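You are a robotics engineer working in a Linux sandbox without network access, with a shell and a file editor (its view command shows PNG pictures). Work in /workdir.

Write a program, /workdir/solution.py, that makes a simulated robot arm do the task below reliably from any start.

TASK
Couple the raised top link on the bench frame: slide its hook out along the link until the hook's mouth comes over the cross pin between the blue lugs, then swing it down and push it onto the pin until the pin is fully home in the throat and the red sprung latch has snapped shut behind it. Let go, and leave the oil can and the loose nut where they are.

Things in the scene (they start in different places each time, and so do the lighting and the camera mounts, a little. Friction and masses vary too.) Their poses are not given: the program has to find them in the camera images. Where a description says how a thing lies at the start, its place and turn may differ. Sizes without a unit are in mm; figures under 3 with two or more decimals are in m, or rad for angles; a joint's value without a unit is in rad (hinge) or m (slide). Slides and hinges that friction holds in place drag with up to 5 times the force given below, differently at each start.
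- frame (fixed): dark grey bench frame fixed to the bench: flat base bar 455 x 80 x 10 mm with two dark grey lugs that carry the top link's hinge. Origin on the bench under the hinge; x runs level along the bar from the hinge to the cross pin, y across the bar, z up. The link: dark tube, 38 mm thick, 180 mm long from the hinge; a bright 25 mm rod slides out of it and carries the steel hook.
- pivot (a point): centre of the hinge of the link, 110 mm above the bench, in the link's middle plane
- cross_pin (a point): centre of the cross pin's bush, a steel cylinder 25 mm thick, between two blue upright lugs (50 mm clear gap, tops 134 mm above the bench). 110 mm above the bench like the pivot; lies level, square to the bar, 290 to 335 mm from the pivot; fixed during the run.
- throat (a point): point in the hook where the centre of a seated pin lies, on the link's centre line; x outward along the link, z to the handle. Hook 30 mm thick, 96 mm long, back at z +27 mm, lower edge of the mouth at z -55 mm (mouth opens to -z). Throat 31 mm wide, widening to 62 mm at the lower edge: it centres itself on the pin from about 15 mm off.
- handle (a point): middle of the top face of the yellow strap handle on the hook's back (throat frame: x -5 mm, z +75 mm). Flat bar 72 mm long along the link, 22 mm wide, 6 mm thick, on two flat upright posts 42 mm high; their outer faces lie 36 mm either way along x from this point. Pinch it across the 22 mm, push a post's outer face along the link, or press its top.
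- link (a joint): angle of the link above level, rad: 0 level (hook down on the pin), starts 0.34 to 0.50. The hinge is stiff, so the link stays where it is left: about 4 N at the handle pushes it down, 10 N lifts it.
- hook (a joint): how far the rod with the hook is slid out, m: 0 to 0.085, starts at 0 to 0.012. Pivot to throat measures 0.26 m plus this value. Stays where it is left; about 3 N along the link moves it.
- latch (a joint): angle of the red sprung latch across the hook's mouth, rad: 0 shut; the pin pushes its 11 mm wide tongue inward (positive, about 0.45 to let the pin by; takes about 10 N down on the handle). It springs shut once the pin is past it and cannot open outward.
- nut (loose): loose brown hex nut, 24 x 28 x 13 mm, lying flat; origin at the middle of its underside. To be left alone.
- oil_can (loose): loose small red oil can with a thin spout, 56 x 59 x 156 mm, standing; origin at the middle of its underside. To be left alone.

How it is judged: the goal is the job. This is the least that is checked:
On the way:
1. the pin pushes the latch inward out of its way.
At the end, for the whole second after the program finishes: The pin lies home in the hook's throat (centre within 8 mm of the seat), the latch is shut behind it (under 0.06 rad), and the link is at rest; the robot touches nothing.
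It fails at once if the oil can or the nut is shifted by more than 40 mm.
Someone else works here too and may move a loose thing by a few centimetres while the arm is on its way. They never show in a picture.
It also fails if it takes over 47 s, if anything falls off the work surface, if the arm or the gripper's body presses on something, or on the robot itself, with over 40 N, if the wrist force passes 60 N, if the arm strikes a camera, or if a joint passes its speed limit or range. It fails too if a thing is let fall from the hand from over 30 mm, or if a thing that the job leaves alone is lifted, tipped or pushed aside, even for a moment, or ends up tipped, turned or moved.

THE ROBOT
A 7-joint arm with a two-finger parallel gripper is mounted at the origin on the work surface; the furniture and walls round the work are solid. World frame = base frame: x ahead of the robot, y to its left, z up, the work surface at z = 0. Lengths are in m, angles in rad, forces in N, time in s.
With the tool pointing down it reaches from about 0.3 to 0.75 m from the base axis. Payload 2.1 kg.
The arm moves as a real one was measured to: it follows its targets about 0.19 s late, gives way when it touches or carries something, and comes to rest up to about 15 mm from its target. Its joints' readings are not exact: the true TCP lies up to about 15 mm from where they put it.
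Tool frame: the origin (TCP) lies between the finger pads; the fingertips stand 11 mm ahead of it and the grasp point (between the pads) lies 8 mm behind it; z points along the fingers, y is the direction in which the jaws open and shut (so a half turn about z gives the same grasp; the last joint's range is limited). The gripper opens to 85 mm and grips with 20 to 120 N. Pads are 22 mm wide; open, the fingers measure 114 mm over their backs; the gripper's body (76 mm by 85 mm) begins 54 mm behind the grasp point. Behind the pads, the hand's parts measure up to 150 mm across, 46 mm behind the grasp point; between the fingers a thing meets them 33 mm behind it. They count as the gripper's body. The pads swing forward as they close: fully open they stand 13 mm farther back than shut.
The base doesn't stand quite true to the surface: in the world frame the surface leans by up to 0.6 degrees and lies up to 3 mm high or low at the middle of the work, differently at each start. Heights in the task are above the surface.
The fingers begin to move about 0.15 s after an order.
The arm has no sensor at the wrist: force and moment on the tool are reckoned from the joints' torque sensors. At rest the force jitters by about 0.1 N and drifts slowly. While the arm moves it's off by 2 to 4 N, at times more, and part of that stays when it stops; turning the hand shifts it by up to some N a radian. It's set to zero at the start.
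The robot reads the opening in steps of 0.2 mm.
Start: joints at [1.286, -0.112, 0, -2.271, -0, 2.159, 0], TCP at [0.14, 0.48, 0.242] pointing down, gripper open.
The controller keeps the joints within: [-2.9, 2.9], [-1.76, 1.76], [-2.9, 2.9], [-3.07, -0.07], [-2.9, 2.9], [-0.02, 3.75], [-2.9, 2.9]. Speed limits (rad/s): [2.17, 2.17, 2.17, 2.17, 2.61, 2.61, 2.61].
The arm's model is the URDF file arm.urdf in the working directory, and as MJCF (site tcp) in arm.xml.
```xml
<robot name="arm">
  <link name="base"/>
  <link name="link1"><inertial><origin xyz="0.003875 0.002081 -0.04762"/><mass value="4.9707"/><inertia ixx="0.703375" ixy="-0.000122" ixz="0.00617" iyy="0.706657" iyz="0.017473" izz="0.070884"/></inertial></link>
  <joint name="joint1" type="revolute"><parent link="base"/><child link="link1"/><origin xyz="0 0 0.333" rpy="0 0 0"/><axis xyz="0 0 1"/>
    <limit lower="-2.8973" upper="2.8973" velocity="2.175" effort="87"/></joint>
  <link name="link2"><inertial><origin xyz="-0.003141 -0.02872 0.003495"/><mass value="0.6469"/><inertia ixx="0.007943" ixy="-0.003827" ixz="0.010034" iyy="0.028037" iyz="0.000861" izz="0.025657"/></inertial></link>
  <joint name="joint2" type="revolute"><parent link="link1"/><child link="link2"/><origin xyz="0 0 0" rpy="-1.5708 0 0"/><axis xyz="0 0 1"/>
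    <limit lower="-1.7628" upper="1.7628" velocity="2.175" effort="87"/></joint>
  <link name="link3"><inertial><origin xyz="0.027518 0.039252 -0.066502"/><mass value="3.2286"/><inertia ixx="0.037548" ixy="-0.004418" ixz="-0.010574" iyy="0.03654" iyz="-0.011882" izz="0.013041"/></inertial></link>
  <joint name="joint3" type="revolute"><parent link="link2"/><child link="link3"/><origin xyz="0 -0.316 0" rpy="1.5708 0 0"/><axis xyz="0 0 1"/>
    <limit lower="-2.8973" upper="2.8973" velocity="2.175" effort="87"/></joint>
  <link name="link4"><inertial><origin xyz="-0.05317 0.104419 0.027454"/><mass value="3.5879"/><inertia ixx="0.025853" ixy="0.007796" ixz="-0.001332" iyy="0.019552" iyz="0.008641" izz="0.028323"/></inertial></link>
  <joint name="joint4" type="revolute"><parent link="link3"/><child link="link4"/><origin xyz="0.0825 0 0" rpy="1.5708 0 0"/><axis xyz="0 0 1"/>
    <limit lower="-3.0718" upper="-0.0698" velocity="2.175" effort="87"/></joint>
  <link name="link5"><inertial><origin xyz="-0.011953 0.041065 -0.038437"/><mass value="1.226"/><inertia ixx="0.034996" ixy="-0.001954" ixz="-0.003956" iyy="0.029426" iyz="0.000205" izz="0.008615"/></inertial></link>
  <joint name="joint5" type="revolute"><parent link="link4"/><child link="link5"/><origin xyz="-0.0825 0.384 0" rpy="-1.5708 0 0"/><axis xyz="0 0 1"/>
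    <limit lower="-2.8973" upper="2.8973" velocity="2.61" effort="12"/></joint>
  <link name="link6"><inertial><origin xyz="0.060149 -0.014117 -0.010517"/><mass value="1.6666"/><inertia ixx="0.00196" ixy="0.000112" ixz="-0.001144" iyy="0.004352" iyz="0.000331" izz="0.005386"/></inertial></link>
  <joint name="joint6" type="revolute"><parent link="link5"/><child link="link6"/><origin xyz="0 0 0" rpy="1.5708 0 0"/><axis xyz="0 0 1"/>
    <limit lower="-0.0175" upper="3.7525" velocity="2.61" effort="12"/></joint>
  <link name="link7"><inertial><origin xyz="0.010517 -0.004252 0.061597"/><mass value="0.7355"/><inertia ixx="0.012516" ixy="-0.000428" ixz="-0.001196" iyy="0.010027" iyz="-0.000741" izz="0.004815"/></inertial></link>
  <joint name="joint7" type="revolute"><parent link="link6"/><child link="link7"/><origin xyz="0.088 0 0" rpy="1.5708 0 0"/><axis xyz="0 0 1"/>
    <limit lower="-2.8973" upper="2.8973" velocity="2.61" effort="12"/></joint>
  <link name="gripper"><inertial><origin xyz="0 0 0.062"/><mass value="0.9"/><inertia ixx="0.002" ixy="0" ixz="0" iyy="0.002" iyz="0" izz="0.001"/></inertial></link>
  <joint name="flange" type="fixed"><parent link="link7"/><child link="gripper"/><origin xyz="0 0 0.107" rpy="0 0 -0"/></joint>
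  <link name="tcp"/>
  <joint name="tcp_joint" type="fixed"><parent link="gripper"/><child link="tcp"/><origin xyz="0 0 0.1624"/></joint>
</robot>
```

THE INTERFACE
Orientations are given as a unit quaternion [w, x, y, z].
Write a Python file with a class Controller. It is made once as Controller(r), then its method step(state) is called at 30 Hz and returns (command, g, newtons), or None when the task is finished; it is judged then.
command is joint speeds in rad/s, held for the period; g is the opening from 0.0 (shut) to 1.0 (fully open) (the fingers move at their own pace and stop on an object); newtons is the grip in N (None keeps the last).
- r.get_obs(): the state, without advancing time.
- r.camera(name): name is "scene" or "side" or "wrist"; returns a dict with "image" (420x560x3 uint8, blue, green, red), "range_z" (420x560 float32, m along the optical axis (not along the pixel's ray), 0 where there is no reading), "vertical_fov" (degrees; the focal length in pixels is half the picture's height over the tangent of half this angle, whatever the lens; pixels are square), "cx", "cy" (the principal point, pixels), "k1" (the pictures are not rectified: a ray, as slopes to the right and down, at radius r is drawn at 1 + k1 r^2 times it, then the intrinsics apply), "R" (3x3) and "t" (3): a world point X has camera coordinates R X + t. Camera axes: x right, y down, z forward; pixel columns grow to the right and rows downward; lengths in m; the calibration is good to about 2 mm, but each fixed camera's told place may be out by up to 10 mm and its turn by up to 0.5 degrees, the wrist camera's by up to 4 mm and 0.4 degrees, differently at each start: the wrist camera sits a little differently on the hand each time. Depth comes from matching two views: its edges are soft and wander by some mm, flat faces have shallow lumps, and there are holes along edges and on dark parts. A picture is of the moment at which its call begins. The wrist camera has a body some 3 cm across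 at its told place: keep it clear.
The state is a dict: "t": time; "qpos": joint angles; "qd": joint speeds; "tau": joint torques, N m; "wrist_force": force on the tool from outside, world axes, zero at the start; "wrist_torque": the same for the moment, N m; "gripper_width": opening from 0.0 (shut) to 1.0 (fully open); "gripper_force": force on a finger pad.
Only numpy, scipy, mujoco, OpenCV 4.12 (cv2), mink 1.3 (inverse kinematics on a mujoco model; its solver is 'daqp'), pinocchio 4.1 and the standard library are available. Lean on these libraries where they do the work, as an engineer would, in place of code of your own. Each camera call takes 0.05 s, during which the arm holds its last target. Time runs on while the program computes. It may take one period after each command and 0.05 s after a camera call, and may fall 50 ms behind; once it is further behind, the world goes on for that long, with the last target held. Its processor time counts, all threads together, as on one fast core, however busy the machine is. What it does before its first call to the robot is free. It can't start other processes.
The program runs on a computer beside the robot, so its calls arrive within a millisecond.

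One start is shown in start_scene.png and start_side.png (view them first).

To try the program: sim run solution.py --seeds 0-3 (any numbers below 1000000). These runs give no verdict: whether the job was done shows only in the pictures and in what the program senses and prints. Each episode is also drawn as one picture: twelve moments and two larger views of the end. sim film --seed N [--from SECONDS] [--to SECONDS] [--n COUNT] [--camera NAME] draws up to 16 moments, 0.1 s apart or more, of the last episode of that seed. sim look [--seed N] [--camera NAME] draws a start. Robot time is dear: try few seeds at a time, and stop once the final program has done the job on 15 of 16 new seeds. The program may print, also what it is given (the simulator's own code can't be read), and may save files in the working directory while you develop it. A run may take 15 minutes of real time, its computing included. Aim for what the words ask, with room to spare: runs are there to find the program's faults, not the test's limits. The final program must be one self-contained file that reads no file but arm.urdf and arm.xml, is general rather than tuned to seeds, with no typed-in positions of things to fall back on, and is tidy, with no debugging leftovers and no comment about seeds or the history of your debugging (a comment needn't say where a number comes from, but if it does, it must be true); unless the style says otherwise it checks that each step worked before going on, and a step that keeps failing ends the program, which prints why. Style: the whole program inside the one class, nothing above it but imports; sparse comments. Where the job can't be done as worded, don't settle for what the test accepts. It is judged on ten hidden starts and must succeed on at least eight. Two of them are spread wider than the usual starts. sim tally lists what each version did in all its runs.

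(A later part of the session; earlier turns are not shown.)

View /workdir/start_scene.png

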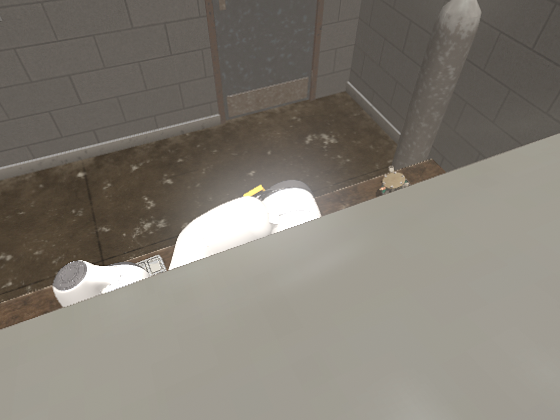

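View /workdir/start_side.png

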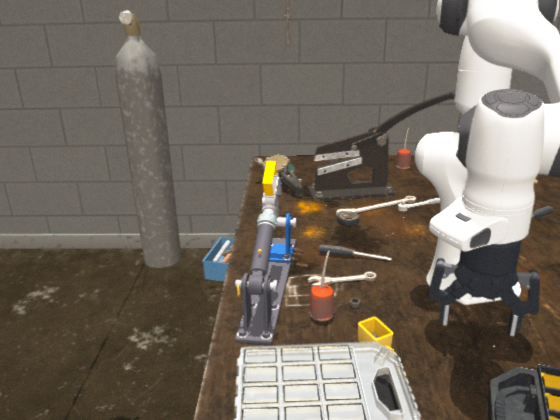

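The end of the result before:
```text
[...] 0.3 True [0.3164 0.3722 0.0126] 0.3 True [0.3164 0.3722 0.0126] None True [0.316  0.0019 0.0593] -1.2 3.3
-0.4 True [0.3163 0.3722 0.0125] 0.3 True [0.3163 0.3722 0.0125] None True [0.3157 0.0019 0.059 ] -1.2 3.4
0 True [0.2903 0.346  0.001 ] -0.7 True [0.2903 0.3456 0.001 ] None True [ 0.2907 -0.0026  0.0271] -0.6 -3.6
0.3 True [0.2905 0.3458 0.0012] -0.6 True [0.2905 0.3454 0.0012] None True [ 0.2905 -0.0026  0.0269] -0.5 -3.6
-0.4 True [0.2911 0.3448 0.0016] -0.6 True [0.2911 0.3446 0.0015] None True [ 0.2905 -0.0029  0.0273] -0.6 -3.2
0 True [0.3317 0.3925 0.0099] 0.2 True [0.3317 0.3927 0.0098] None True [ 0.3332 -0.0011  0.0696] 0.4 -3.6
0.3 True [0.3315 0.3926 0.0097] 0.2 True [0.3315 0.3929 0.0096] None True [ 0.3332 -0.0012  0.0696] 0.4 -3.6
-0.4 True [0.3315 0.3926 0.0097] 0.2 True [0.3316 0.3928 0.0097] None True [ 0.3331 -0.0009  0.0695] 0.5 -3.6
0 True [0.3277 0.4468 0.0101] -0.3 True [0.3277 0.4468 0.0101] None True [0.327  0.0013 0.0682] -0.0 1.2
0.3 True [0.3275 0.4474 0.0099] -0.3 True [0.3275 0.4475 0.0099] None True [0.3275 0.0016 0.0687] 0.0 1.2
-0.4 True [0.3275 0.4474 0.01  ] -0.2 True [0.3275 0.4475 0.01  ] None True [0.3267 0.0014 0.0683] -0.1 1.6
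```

```bash
cd /workdir; sim run solution.py --seeds 200-207 | grep -v drawn
```

```text
seed 200: ran (23.39 s, 0.79 s of it while the program computed)
  peaks (forces smoothed over 0.04 s; joint_speed as a share of its limit): {'wrist_N': 25.22, 'joint_speed': 0.65}
  printed:
    throat: 0.8 mm above the pin, 1.2 mm along the link from it
    latch: tail -0.8 mm below its shut place
    coupled
seed 201: ran (21.42 s, 1.29 s of it while the program computed)
  peaks (forces smoothed over 0.04 s; joint_speed as a share of its limit): {'wrist_N': 26.45, 'joint_speed': 0.64}
  printed:
    throat: -0.4 mm above the pin, -1.1 mm along the link from it
    latch: tail -0.6 mm below its shut place
    coupled
seed 202: ran (22.43 s, 2.23 s of it while the program computed)
  peaks (forces smoothed over 0.04 s; joint_speed as a share of its limit): {'wrist_N': 22.89, 'joint_speed': 0.65}
  printed:
    throat: -0.5 mm above the pin, -1.3 mm along the link from it
    latch: tail -1.0 mm below its shut place
    coupled
seed 203: ran (24.67 s, 2.38 s of it while the program computed)
  peaks (forces smoothed over 0.04 s; joint_speed as a share of its limit): {'wrist_N': 25.21, 'joint_speed': 0.65}
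  printed:
    throat: -0.1 mm above the pin, -2.7 mm along the link from it
    latch: tail 0.1 mm below its shut place
    coupled
seed 204: ran (19.35 s, 0.25 s of it while the program computed)
  peaks (forces smoothed over 0.04 s; joint_speed as a share of its limit): {'wrist_N': 25.08, 'joint_speed': 0.64}
  printed:
    throat: 0.4 mm above the pin, -4.1 mm along the link from it
    latch: tail 0.2 mm below its shut place
    coupled
seed 205: ran (20.71 s, 0.31 s of it while the program computed)
  peaks (forces smoothed over 0.04 s; joint_speed as a share of its limit): {'wrist_N': 27.3, 'joint_speed': 0.64}
  printed:
    throat: -2.1 mm above the pin, -3.5 mm along the link from it
    latch: tail -1.8 mm below its shut place
    coupled
seed 206: ran (22.43 s, 0.8 s of it while the program computed)
  peaks (forces smoothed over 0.04 s; joint_speed as a share of its limit): {'wrist_N': 25.35, 'joint_speed': 0.64}
  printed:
    throat: -0.5 mm above the pin, -1.2 mm along the link from it
    latch: tail -1.9 mm below its shut place
    coupled
seed 207: ran (20.98 s, 0.48 s of it while the program computed)
  peaks (forces smoothed over 0.04 s; joint_speed as a share of its limit): {'wrist_N': 25.07, 'joint_speed': 0.64}
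  printed:
    throat: -0.2 mm above the pin, -1.4 mm along the link from it
    latch: tail -0.3 mm below its shut place
    coupled
8 run
```

```bash
cd /workdir; sim run solution.py --seeds 208-215 | grep -v drawn; sim tally; python -c "
import cv2,glob,numpy as np
a=[cv2.resize(cv2.imread(glob.glob(f'pics/film_*_{s}.png')[0])[675:],None,fx=.7,fy=.7) for s in range(200,216)]
a=[(255*(x/255)**.7).astype('u1') for x in a]
cv2.imwrite('m.png',np.vstack([np.hstack(a[i:i+2]) for i in range(0,16,2)]))"; sim film --seed 205 --camera side --from 1 --to 20 --n 16; cat solution.py
```

View /workdir/m.png

```text
seed 208: ran (21.88 s, 0.75 s of it while the program computed)
  peaks (forces smoothed over 0.04 s; joint_speed as a share of its limit): {'wrist_N': 22.96, 'joint_speed': 0.65}
  printed:
    throat: 0.1 mm above the pin, -2.9 mm along the link from it
    latch: tail -1.2 mm below its shut place
    coupled
seed 209: ran (23.17 s, 0.7 s of it while the program computed)
  peaks (forces smoothed over 0.04 s; joint_speed as a share of its limit): {'wrist_N': 25.36, 'joint_speed': 0.65}
  printed:
    throat: -1.1 mm above the pin, -3.9 mm along the link from it
    latch: tail -0.2 mm below its shut place
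    coupled
seed 210: ran (19.75 s, 0.72 s of it while the program computed)
  peaks (forces smoothed over 0.04 s; joint_speed as a share of its limit): {'wrist_N': 25.64, 'joint_speed': 0.64}
  printed:
    throat: 0.4 mm above the pin, -0.3 mm along the link from it
    latch: tail -0.3 mm below its shut place
    coupled
seed 211: ran (20.31 s, 0.57 s of it while the program computed)
  peaks (forces smoothed over 0.04 s; joint_speed as a share of its limit): {'wrist_N': 27.27, 'joint_speed': 0.65}
  printed:
    throat: -0.8 mm above the pin, -2.5 mm along the link from it
    latch: tail 0.0 mm below its shut place
    coupled
seed 212: ran (20.0 s, 0.27 s of it while the program computed)
  peaks (forces smoothed over 0.04 s; joint_speed as a share of its limit): {'wrist_N': 23.99, 'joint_speed': 0.65}
  printed:
    throat: -0.3 mm above the pin, -1.4 mm along the link from it
    latch: tail -0.3 mm below its shut place
    coupled
seed 213: ran (19.86 s, 0.39 s of it while the program computed)
  peaks (forces smoothed over 0.04 s; joint_speed as a share of its limit): {'wrist_N': 25.6, 'joint_speed': 0.63}
  printed:
    throat: -1.3 mm above the pin, -2.7 mm along the link from it
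    latch: tail -1.5 mm below its shut place
    coupled
seed 214: ran (21.99 s, 0.62 s of it while the program computed)
  peaks (forces smoothed over 0.04 s; joint_speed as a share of its limit): {'wrist_N': 24.76, 'joint_speed': 0.64}
  printed:
    throat: -0.9 mm above the pin, -0.4 mm along the link from it
    latch: tail -1.4 mm below its shut place
    coupled
seed 215: ran (23.22 s, 0.36 s of it while the program computed)
  peaks (forces smoothed over 0.04 s; joint_speed as a share of its limit): {'wrist_N': 26.7, 'joint_speed': 0.65}
  printed:
    throat: 0.2 mm above the pin, 1.6 mm along the link from it
    latch: tail 2.0 mm below its shut place
    coupled
8 run
version 1, probe.py: 2 runs, on seeds 0-1; peak wrist force 0 N, highest fall 0 mm, largest shift of a thing to be left alone 0 mm
version 2, probe.py: 1 runs, on seeds 0; peak wrist force 2 N, highest fall 0 mm, largest shift of a thing to be left alone 0 mm
version 3, dev.py: 1 runs, on seeds 0; peak wrist force 42 N, highest fall 0 mm, largest shift of a thing to be left alone 0 mm
version 4, dev2.py: 1 runs, on seeds 1; peak wrist force 24 N, highest fall 0 mm, largest shift of a thing to be left alone 0 mm
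version 5, dev.py: 3 runs, on seeds 2-4; peak wrist force 25 N, highest fall 0 mm, largest shift of a thing to be left alone 0 mm
version 6, dev2.py: 1 runs, on seeds 5; peak wrist force 22 N, highest fall 0 mm, largest shift of a thing to be left alone 0 mm
version 7, dev3.py: 1 runs, on seeds 6; peak wrist force 24 N, highest fall 0 mm, largest shift of a thing to be left alone 0 mm
version 8, solution.py: 6 runs, on seeds 100-105; peak wrist force 26 N, highest fall 0 mm, largest shift of a thing to be left alone 0 mm
version 9, dev.py: 1 runs, on seeds 103; peak wrist force 23 N, highest fall 0 mm, largest shift of a thing to be left alone 0 mm
version 10, solution.py as it stands: 16 runs, on seeds 200-215; peak wrist force 27 N, highest fall 0 mm, largest shift of a thing to be left alone 0 mm
picture: /workdir/pics/part_0_205.png
from collections import deque

import cv2
import mink
import mujoco
import numpy as np
from scipy.optimize import least_squares
from scipy.spatial.transform import Rotation


class Controller:
    """Finds the top link, pinches its handle, slides the hook out and presses it onto the pin."""

    DT = 1 / 30
    LAST_RETRY = 27.0
    AXIS_HEIGHT = 0.110
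    THROAT = 0.260
    HANDLE_OUT, HANDLE_UP = -0.005, 0.075
    LATCH_TAIL = np.array([-0.062, 0.0, -0.045])  # shut, from the throat
    PINCH_DEPTH = 0.005
    GRIP = 100.0
    MAX_PUSH = 46.0
    JOINT_PLAY = np.array([0.009, 0.011, 0.008, 0.019, 0.021, 0.021, 0.019])
    OTHER, YELLOW, BLUE, RED = range(4)

    class Failure(Exception):
        pass

    def __init__(self, r):
        self.robot = r
        self.model = mujoco.MjModel.from_xml_path("arm.xml")
        self.arm = mink.Configuration(self.model)
        self.reach = mink.FrameTask("tcp", "site", 1.0, 0.3)
        self.posture = mink.PostureTask(self.model, [0, 0, 0.02, 0, 0, 0, 0])
        self.posture.set_target(np.zeros(7))
        self.limits = [mink.ConfigurationLimit(self.model, min_distance_from_limits=0.08)]
        self.opening = 1.0
        self.play = np.zeros(7)
        self.trim = np.zeros(7)
        self.program = self.run()

    def step(self, state):
        self.state = state
        try:
            return next(self.program, None)
        except self.Failure as why:
            print(f"giving up: {why}")
            return None

    # The job

    def run(self):
        self.q_ref = self.state["qpos"].copy()
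        self.q_sent = self.q_ref.copy()
        self.find_link()
        place, axes = self.tool(self.q_ref)
        yield from self.move(self.plan(place + [0, 0, 0.12], axes), 0.9, rest=0)
        yield from self.inspect()
        for _ in range(3):
            if (yield from self.take_handle()):
                yield from self.couple()
            yield from self.let_go()
            yield from self.inspect()
            fault = self.fault()
            if not fault:
                print("coupled")
                return
            print(fault)
            if self.state["t"] > self.LAST_RETRY:
                break
        raise self.Failure(fault)

    def inspect(self):
        """Measure the whole mechanism from above and from the robot's side of it."""
        side = np.sign(self.pivot @ self.axes[:, 1])
        middle = self.pivot + self.axes @ [0.21, 0, 0.05]
        for tilt in (0.55, 0.45, 0.35, 0.25):
            axes = self.axes @ self.turn("z", side * np.pi / 2) @ self.turn("y", -tilt) @ self.turn("x", np.pi)
            q = self.solve(middle + axes @ [0.035, 0, -0.25], axes)
            if q[3] > -2.8:
                break
        yield from self.move(q)
        yield from self.measure()

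    def take_handle(self):
        options = []
        for facing in (0, np.pi):
            self.facing = facing
            options.append(self.solve(*self.hand_pose(self.angle, self.slide, lift=0.07)))
        self.facing = np.pi * (abs(options[1][6]) < abs(options[0][6]))
        yield from self.move(self.plan(*self.hand_pose(self.angle, self.slide, lift=0.07)))
        yield from self.measure(keep_shape=True)
        yield from self.move(self.plan(*self.hand_pose(self.angle, self.slide)), 1.0, rest=0)
        if not (yield from self.settle()):
            print("the hand did not reach the handle")
            return False
        self.force_zero = self.state["wrist_force"].copy()
        self.lead = np.array([self.slide, 0.0, self.angle])
        self.pitch = self.angle
        self.note_pinch()
        self.opening = 0.0
        for tick in range(60):
            yield self.guide([0, 0, 0], [50, 3, 50])
            if tick > 15 and self.state["gripper_force"] > 0.5 * self.GRIP:
                break
        yield from self.hold(0.2)
        if not self.holding():
            print("the pinch missed the handle")
            return False
        self.note_pinch()
        return True

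    def couple(self):
        goal = self.span - self.THROAT
        lined_up = abs(goal - self.slide) < 0.006 or self.angle * self.span < 0.02
        if not lined_up and not (yield from self.slide_out(goal)):
            print("the hook did not slide over the pin")
        elif not (yield from self.press_home(goal)):
            print("the hook did not go home")
        for tick in range(60):
            yield self.guide([0, 0, 0], [1, 1, 1])
            if tick > 8 and np.abs(self.link_force()).max() < 4:
                break
        self.slide, self.angle = self.link_state()

    def slide_out(self, goal):
        clear = max(self.angle, 0.30)
        for _ in range(150):
            slide, angle = self.link_state()
            if not self.holding():
                break
            if abs(goal - slide) < 0.002:
                return True
            outward = np.clip(2.5 * (goal - slide) + 0.004 * np.sign(goal - slide), -0.05, 0.05)
            upward = np.clip(2 * (clear - angle) * self.span, -0.05, 0.05)
            yield self.guide([outward if angle > 0.26 else 0, 0, upward], [35, 3, 40])
        return False

    def press_home(self, goal):
        heights, drags = deque(maxlen=12), [0.0]
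        for _ in range(300):
            slide, angle = self.link_state()
            height, push = angle * self.span, self.link_force()[2]
            if not self.holding():
                break
            heights.append(height)
            stalled = len(heights) == heights.maxlen and heights[0] - height < 0.001
            if height > 0.06 and not stalled:
                drags.append(push)
            firm = min(np.percentile(drags, 75) + 20, self.MAX_PUSH - 3)
            if stalled and push > (firm if height < 0.006 else self.MAX_PUSH - 2):
                return height < 0.010
            # Once the pin is in the mouth, the mouth steers the hook.
            free = height > 0.045
            outward = np.clip(2 * (goal - slide), -0.03, 0.03) if free else 0
            yield self.guide([outward, 0, -0.05 if free else -0.03], [25 if free else 4, 3, self.MAX_PUSH])
        return False

    def let_go(self):
        self.opening = 1.0
        for _ in range(45):
            yield self.drive(self.q_ref)
            if self.state["gripper_width"] > 0.8:
                break
        else:
            raise self.Failure("the gripper did not open")
        place, axes = self.tool(self.q_ref)
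        yield from self.move(self.plan(place - 0.09 * axes[:, 2], axes), 0.9, rest=0)

    def fault(self):
        height, offset = self.angle * self.span, self.THROAT + self.slide - self.span
        print(f"throat: {height * 1000:.1f} mm above the pin, {offset * 1000:.1f} mm along the link from it")
        if height > 0.004 or abs(offset) > 0.007:
            return "the pin is not home"
        drop = self.latch_drop()
        if drop is None:
            return "the latch cannot be seen"
        print(f"latch: tail {drop * 1000:.1f} mm below its shut place")
        return "the latch has not shut" if drop > 0.004 else None

    # The hand on the link

    def in_frame(self, points):
        return (points - self.pivot) @ self.axes

    def hand_pose(self, angle, slide, aside=0.0, lift=0.0, pitch=None):
        """Tool pose that pinches the handle when the link stands at this angle and slide."""
        local = [self.THROAT + slide + self.HANDLE_OUT, aside, self.HANDLE_UP - 0.003 - self.PINCH_DEPTH + lift]
        place = self.pivot + self.axes @ self.turn("y", -angle) @ local
        axes = self.axes @ self.turn("y", -(angle if pitch is None else pitch))
        return place, axes @ self.turn("z", self.facing) @ self.turn("x", np.pi)

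    def note_pinch(self):
        place = self.in_frame(self.tool(self.state["qpos"])[0])
        self.pinch = place @ self.turn("y", -self.angle) - [self.slide, 0, 0]

    def link_state(self):
        """Slide and angle of the link, from where the hand that holds it is."""
        x, _, z = self.in_frame(self.tool(self.state["qpos"])[0])
        along = np.sqrt(x * x + z * z - self.pinch[2] ** 2)
        return along - self.pinch[0], np.arctan2(z, x) - np.arctan2(self.pinch[2], along)

    def link_force(self):
        return (self.state["wrist_force"] - self.force_zero) @ self.axes @ self.turn("y", -self.pitch)

    def holding(self):
        return 0.016 < self.state["gripper_width"] * 0.085 < 0.028

    def guide(self, speed, max_force):
        """Lead the hand along, across and round the link, yielding where a force reaches its cap."""
        force = self.link_force()
        speed = np.clip(speed, 0.002 * (force - max_force), 0.002 * (force + max_force))
        self.lead += speed * self.DT / [1, 1, self.span]
        self.pitch += 0.3 * (self.link_state()[1] - self.pitch)
        slide, aside, angle = self.lead
        return self.drive(self.solve(*self.hand_pose(angle, slide, aside, pitch=self.pitch), rounds=2))

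    # Arm motion

    @staticmethod
    def turn(axis, angle):
        return Rotation.from_rotvec(np.eye(3)["xyz".index(axis)] * angle).as_matrix()

    def tool(self, q):
        self.arm.update(q)
        pose = self.arm.get_transform_frame_to_world("tcp", "site")
        return pose.translation().copy(), pose.rotation().as_matrix()

    def solve(self, place, axes, rounds=25):
        self.arm.update(self.q_ref)
        self.reach.set_target(mink.SE3.from_rotation_and_translation(mink.SO3.from_matrix(axes), place))
        for _ in range(rounds):
            dq = mink.solve_ik(self.arm, [self.reach, self.posture], 1.0, "daqp", 1e-4, limits=self.limits)
            self.arm.integrate_inplace(dq, min(1.0, 0.4 / (np.abs(dq).max() + 1e-9)))
        return self.arm.q.copy()

    def plan(self, place, axes):
        q = self.solve(place, axes)
        if np.linalg.norm(self.tool(q)[0] - place) > 0.005:
            raise self.Failure(f"the point {place.round(3)} is out of reach")
        return q

    def drive(self, q_ref):
        """Command for one period; each joint's target runs ahead by what its friction takes up."""
        self.play = np.clip(self.play + 2 * (q_ref - self.q_ref), -self.JOINT_PLAY, self.JOINT_PLAY)
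        self.q_ref = q_ref
        speed = np.clip((q_ref + self.play + self.trim - self.q_sent) / self.DT, -1.7, 1.7)
        self.q_sent = self.q_sent + speed * self.DT
        return speed, self.opening, self.GRIP

    def hold(self, seconds):
        for _ in range(round(seconds / self.DT)):
            yield self.drive(self.q_ref)

    def move(self, q, seconds=1.2, rest=0.5):
        start, force = self.q_ref, self.state["wrist_force"]
        ticks = round(max(seconds, np.abs(q - start).max() / 0.9) / self.DT)
        for tick in range(1, ticks + 1):
            if np.linalg.norm(self.state["wrist_force"] - force) > 28:
                raise self.Failure("the hand ran into something")
            self.trim *= 0.9
            yield self.drive(start + (q - start) * (1 - np.cos(np.pi * tick / ticks)) / 2)
        yield from self.hold(rest)

    def settle(self):
        """Trim the joint targets until the hand rests where it was sent."""
        yield from self.hold(0.3)
        goal = self.tool(self.q_ref)[0]
        for _ in range(40):
            miss = np.linalg.norm(self.tool(self.state["qpos"])[0] - goal)
            if miss < 0.002:
                break
            self.trim = np.clip(self.trim + 3 * self.DT * (self.q_ref - self.state["qpos"]), -0.03, 0.03)
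            yield self.drive(self.q_ref)
        return miss < 0.008

    # Perception

    def look(self, name):
        """Keep one picture's world points, less the soft depth edges, and their colour classes."""
        cam = self.robot.camera(name)
        depth = cam["range_z"]
        focal = depth.shape[0] / 2 / np.tan(np.radians(cam["vertical_fov"]) / 2)
        hue, sat, val = cv2.split(cv2.cvtColor(cam["image"], cv2.COLOR_BGR2HSV))
        chroma = sat / 255 * val  # unlike saturation, not washed out by glare
        colour = np.select([(hue > 16) & (hue < 36) & (chroma > 60),
                            (hue > 98) & (hue < 122) & (chroma > 42),
                            ((hue < 6) | (hue > 172)) & (chroma > 45)],
                           [self.YELLOW, self.BLUE, self.RED], self.OTHER)
        jump = cv2.morphologyEx(cv2.medianBlur(depth, 3), cv2.MORPH_GRADIENT, np.ones((3, 3)))
        steepest = 9 if name == "wrist" else 20
        rows, cols = np.nonzero((depth > 0.05) & (depth < 2.0) & (jump < steepest * depth / focal))
        drawn = np.c_[cols - cam["cx"], rows - cam["cy"]] / focal
        rays = drawn
        for _ in range(2):
            rays = drawn / (1 + cam["k1"] * (rays[:, :1] ** 2 + rays[:, 1:] ** 2))
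        self.points = (np.c_[rays, np.ones(len(rays))] * depth[rows, cols, None] - cam["t"]) @ cam["R"]
        self.colour = colour[rows, cols]

    def find_link(self):
        """Rough pose from a fixed camera: the raised yellow handle, and the tube that leads to it."""
        for name in ("side", "scene", "side"):
            self.look(name)
            near = np.linalg.norm(self.points[:, :2], axis=1) < 0.9
            points, colour = self.points[near], self.colour[near]
            yellow = points[(colour == self.YELLOW) & (abs(points[:, 2] - 0.27) < 0.08)]
            if len(yellow) < 15:
                continue
            yellow = yellow[np.linalg.norm(yellow - np.median(yellow, axis=0), axis=1) < 0.06]
            if len(yellow) < 15:
                continue
            handle = np.median(yellow, axis=0)
            points = points[(points[:, 2] > 0.08) & (np.linalg.norm(points - handle, axis=1) < 0.32)]
            points = points[::len(points) // 1500 + 1]
            best = 0.03 * len(points)
            found = False
            for angle in (0.32, 0.42, 0.52):
                for yaw in np.arange(-np.pi, np.pi, 0.06):
                    link = self.turn("z", yaw) @ self.turn("y", -angle)
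                    pivot = handle - link @ [self.THROAT - 0.01, 0, 0.055]
                    along, aside, up = ((points - pivot) @ link).T
                    score = np.sum((np.hypot(aside, up) < 0.025) & (abs(along - 0.09) < 0.09))
                    if score > best:
                        best, found = score, True
                        self.pivot, self.axes = np.r_[pivot[:2], self.AXIS_HEIGHT], self.turn("z", yaw)
                        self.span, self.angle, self.slide = 0.312, angle, 0.006
            if found:
                return
        raise self.Failure("the link was not found in the fixed cameras")

    def measure(self, keep_shape=False):
        for _ in range(3):
            self.look("wrist")
            if self.fit(keep_shape):
                return
            yield from self.hold(0.2)
        raise self.Failure("the wrist camera's picture does not match the mechanism")

    def level(self):
        """Pivot and frame axes, laid onto the bench's plane as this picture shows it."""
        low = self.in_frame(self.points[::11]) + [0, 0, self.AXIS_HEIGHT]
        low = low[(abs(low[:, 2]) < 0.04) & (np.hypot(low[:, 0] - 0.17, low[:, 1]) < 0.4) & (abs(low[:, 1]) > 0.05)]
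        if len(low) < 300:
            return self.pivot, self.axes
        terms = np.c_[low[:, :2], np.ones(len(low))]
        keep = np.ones(len(low), bool)
        for band in (0.02, 0.01, 0.006, 0.004, 0.003, 0.003, 0.003):
            plane = np.linalg.lstsq(terms[keep], low[keep, 2], rcond=None)[0]
            keep = abs(terms @ plane - low[:, 2]) < band
        return (self.pivot + plane[2] * self.axes[:, 2],
                self.axes @ Rotation.from_rotvec([plane[1], -plane[0], 0]).as_matrix())

    def fit(self, keep_shape):
        """Fit the frame's place and turn, the pin's distance and the link's angle and slide."""
        pivot, axes = self.level()
        points = (self.points - pivot) @ axes
        place, hand = self.tool(self.state["qpos"])
        keep = (points[:, 2] > -0.03) & (abs(points[:, 1]) < 0.12) & (abs(points[:, 0] - 0.17) < 0.28)
        keep[keep] = (self.points[keep] - place) @ hand[:, 2] > 0.02
        points, colour = points[keep], self.colour[keep]
        guess = start = np.array([0, 0, 0, self.span, self.angle, self.slide])
        prior = np.array([0, 0, 0, 1, 0.3, 1]) * (30 if keep_shape else 0.1)

        def misfit(v, picked):
            local = (points[picked] - [v[0], v[1], 0]) @ self.turn("z", v[2])
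            return self.distance(local, colour[picked], *v[3:])

        for gate, scale, count in ((0.07, 0.015, 500), (0.025, 0.005, 700), (0.008, 0.002, 900), (0.008, 0.002, 1800)):
            picked = np.flatnonzero(abs(misfit(guess, slice(None))) < gate)
            if len(picked) < 300:
                return False
            picked = picked[::len(picked) // count + 1]
            guess = least_squares(
                lambda v: np.r_[scale * np.arcsinh(misfit(v, picked) / scale), prior * (v - start)],
                guess, x_scale=[1, 1, 4, 1, 4, 1], ftol=1e-3, max_nfev=15).x
        close = abs(misfit(guess, slice(None))) < 0.003
        for part in [self.OTHER, self.YELLOW] + [self.BLUE] * (not keep_shape):
            if np.sum(close & (colour == part)) < max(40, 0.4 * np.sum(colour == part)):
                return False
        self.pivot = pivot + axes @ [guess[0], guess[1], 0]
        self.axes = axes @ self.turn("z", guess[2])
        self.span, self.angle, self.slide = guess[3:]
        if not keep_shape:
            # Outlines place the lugs' tops and the handle along the link better than their flat sides do.
            self.span += self.outline_shift(self.BLUE, 0.0, [self.span, 0, 0.022])
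            self.slide += self.outline_shift(
                self.YELLOW, self.angle, [self.THROAT + self.slide + self.HANDLE_OUT, 0, self.HANDLE_UP])
        return True

    def outline_shift(self, colour, angle, expected):
        part = self.in_frame(self.points[self.colour == colour]) @ self.turn("y", -angle) - expected
        along = part[np.all(abs(part) < [0.05, 0.05, 0.01], axis=1), 0]
        shift = np.percentile(along, [3, 97]).mean() if len(along) > 40 else 0.0
        return np.clip(shift, -0.008, 0.008)

    @staticmethod
    def solid(*gaps):
        """Signed distance to the intersection of slabs and discs, given the distance to each."""
        gaps = np.array(gaps)
        return np.sqrt((np.maximum(gaps, 0) ** 2).sum(0)) + np.minimum(gaps.max(0), 0)

    def distance(self, points, colour, span, angle, slide):
        """Signed distance from points in the frame's axes to the mechanism's parts of their colour."""
        x, y, z = points[:, 0], abs(points[:, 1]), points[:, 2]
        along = x * np.cos(angle) + z * np.sin(angle)
        up = z * np.cos(angle) - x * np.sin(angle)
        out = along - self.THROAT - slide
        radial = np.hypot(y, up)
        middle = abs(out - self.HANDLE_OUT)
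        handle = np.minimum(self.solid(middle - 0.036, y - 0.011, abs(up - 0.072) - 0.003),
                            self.solid(abs(middle - 0.033) - 0.003, y - 0.011, abs(up - 0.048) - 0.021))
        lugs = self.solid(np.hypot(x - span, np.maximum(z, 0)) - 0.024, abs(y - 0.030) - 0.005)
        nose = np.minimum(0.031 + 0.25 * (0.027 - up), 0.037 - 0.08 * up)
        pin = self.solid(np.hypot(x - span, z) - 0.0125, y - 0.050)
        hinge_pin = self.solid(np.hypot(x, z) - 0.011, y - 0.044)
        hinge_boss = self.solid(np.hypot(x, z) - 0.020, y - 0.020)
        hinge_lugs = self.solid(np.hypot(x, np.maximum(z, 0)) - 0.023, abs(y - 0.024) - 0.004)
        tube = self.solid(radial - 0.019, abs(along - 0.09) - 0.09)
        collar = self.solid(radial - 0.023, abs(along - 0.169) - 0.011)
        rod = self.solid(radial - 0.0125, 0.18 - along, out + 0.05)
        neck = self.solid(radial - 0.017, abs(out + 0.057) - 0.006)
        hook = self.solid(np.maximum(out - nose, -0.054 - out), y - 0.015, abs(up + 0.014) - 0.041)
        steel = np.min([pin, hinge_pin, hinge_boss, hinge_lugs, tube, collar, rod, neck, hook], axis=0)
        return np.select([colour == self.YELLOW, colour == self.BLUE], [handle, lugs], steel)

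    def latch_drop(self):
        """How far the latch's tail, which dips as the latch opens, hangs below its shut place."""
        red = self.in_frame(self.points[self.colour == self.RED]) @ self.turn("y", -self.angle)
        red -= self.LATCH_TAIL + [self.THROAT + self.slide, 0, 0]
        red = red[np.all(abs(red) < [0.025, 0.015, 0.030], axis=1)]
        return -np.median(red[:, 2]) if len(red) >= 4 else None
```

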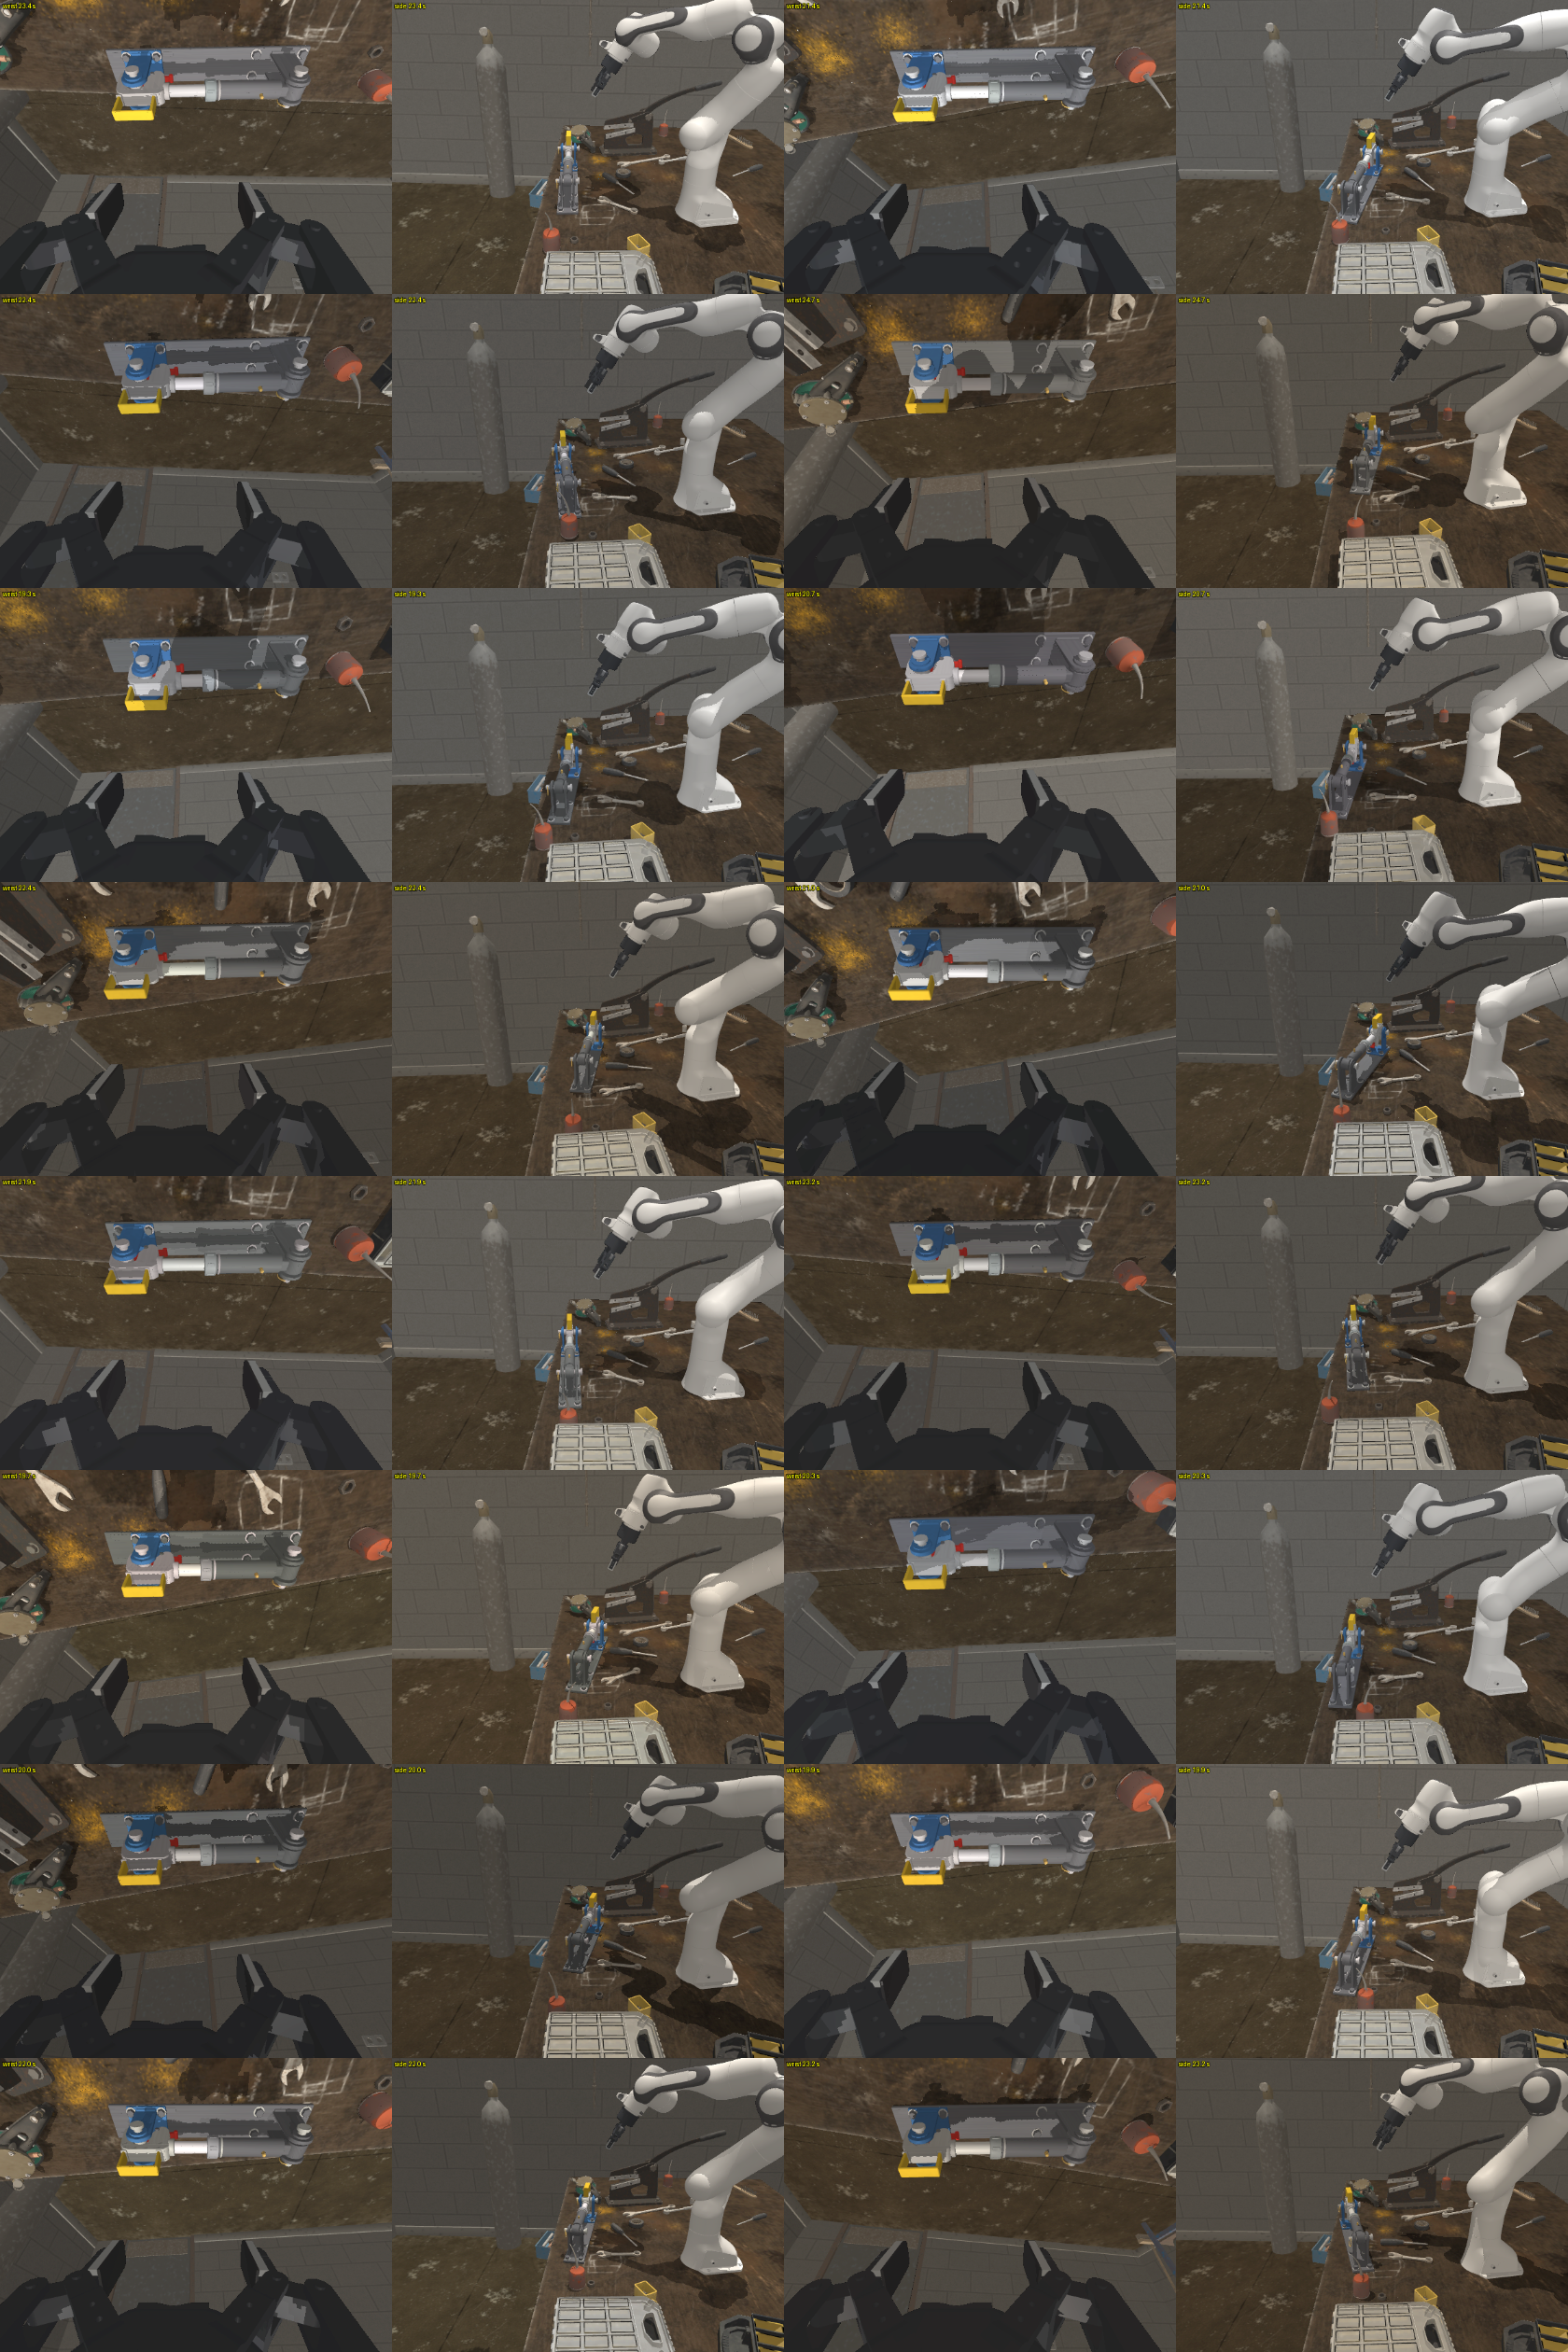

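View /workdir/pics/part_0_205.png

```bash
cd /workdir; python -c "
import cv2,glob,numpy as np
a=[cv2.resize(cv2.imread(glob.glob(f'pics/film_*_{s}.png')[0])[735:885,140:340],None,fx=3,fy=3,interpolation=cv2.INTER_CUBIC) for s in (215,200,214)]
cv2.imwrite('m.png',(255*(np.hstack(a)/255)**.6).astype('u1'))"; mkdir -p dev; mv probe.py dev*.py mkdev.py t?.py u.py lg.py ortho.py l2 l3 m1.png m2.png d dev/; ls
```

View /workdir/m.png

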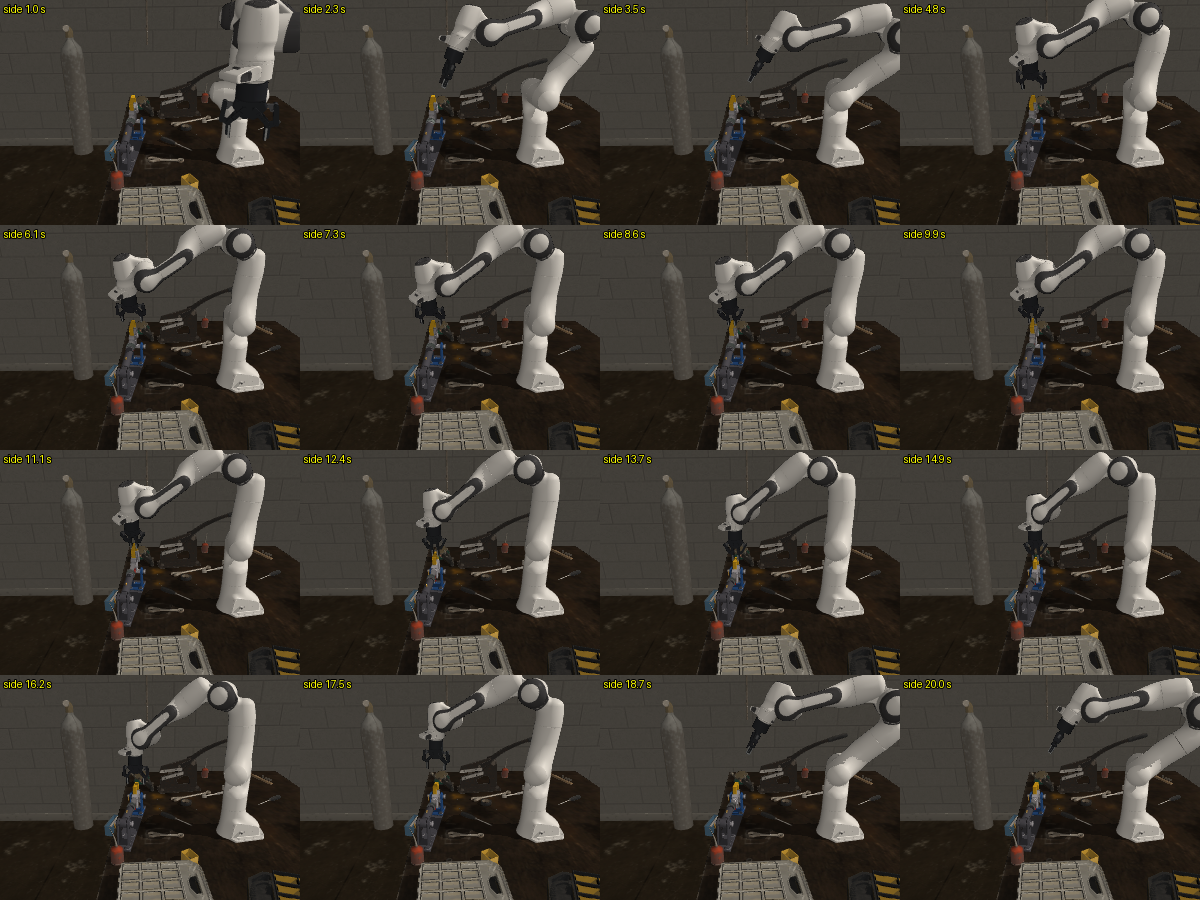

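```text
arm.urdf
arm.xml
dev
m.png
pics
solution.py
start_scene.png
start_side.png
```

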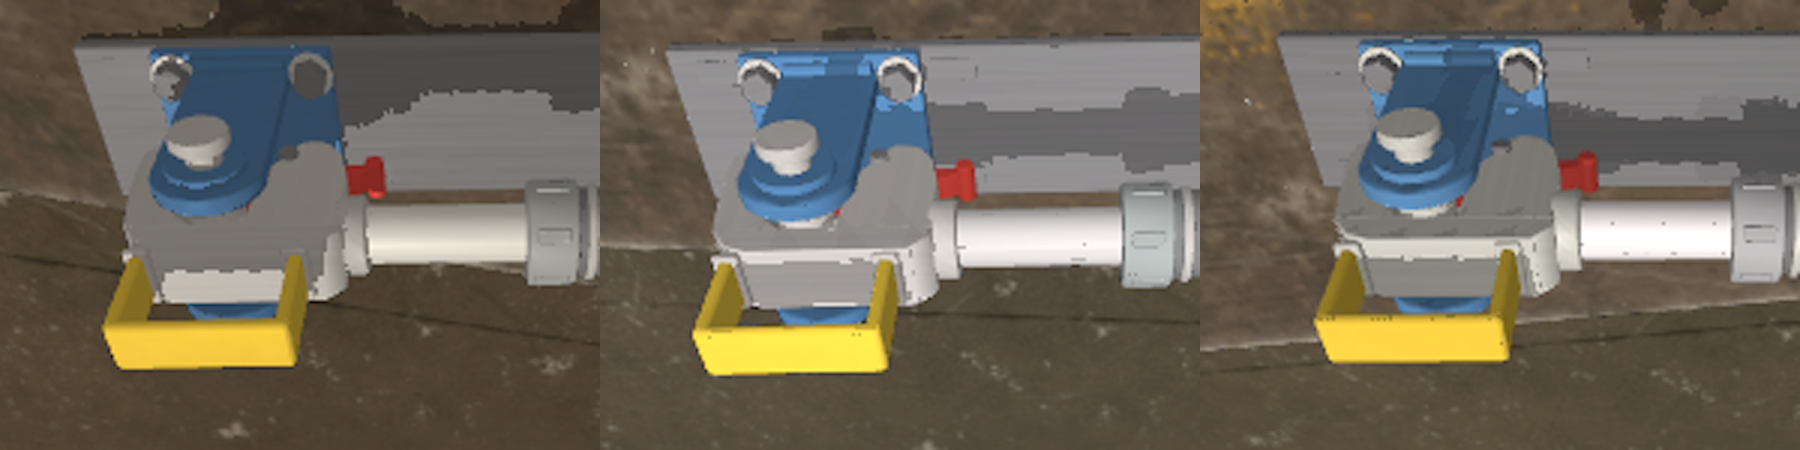

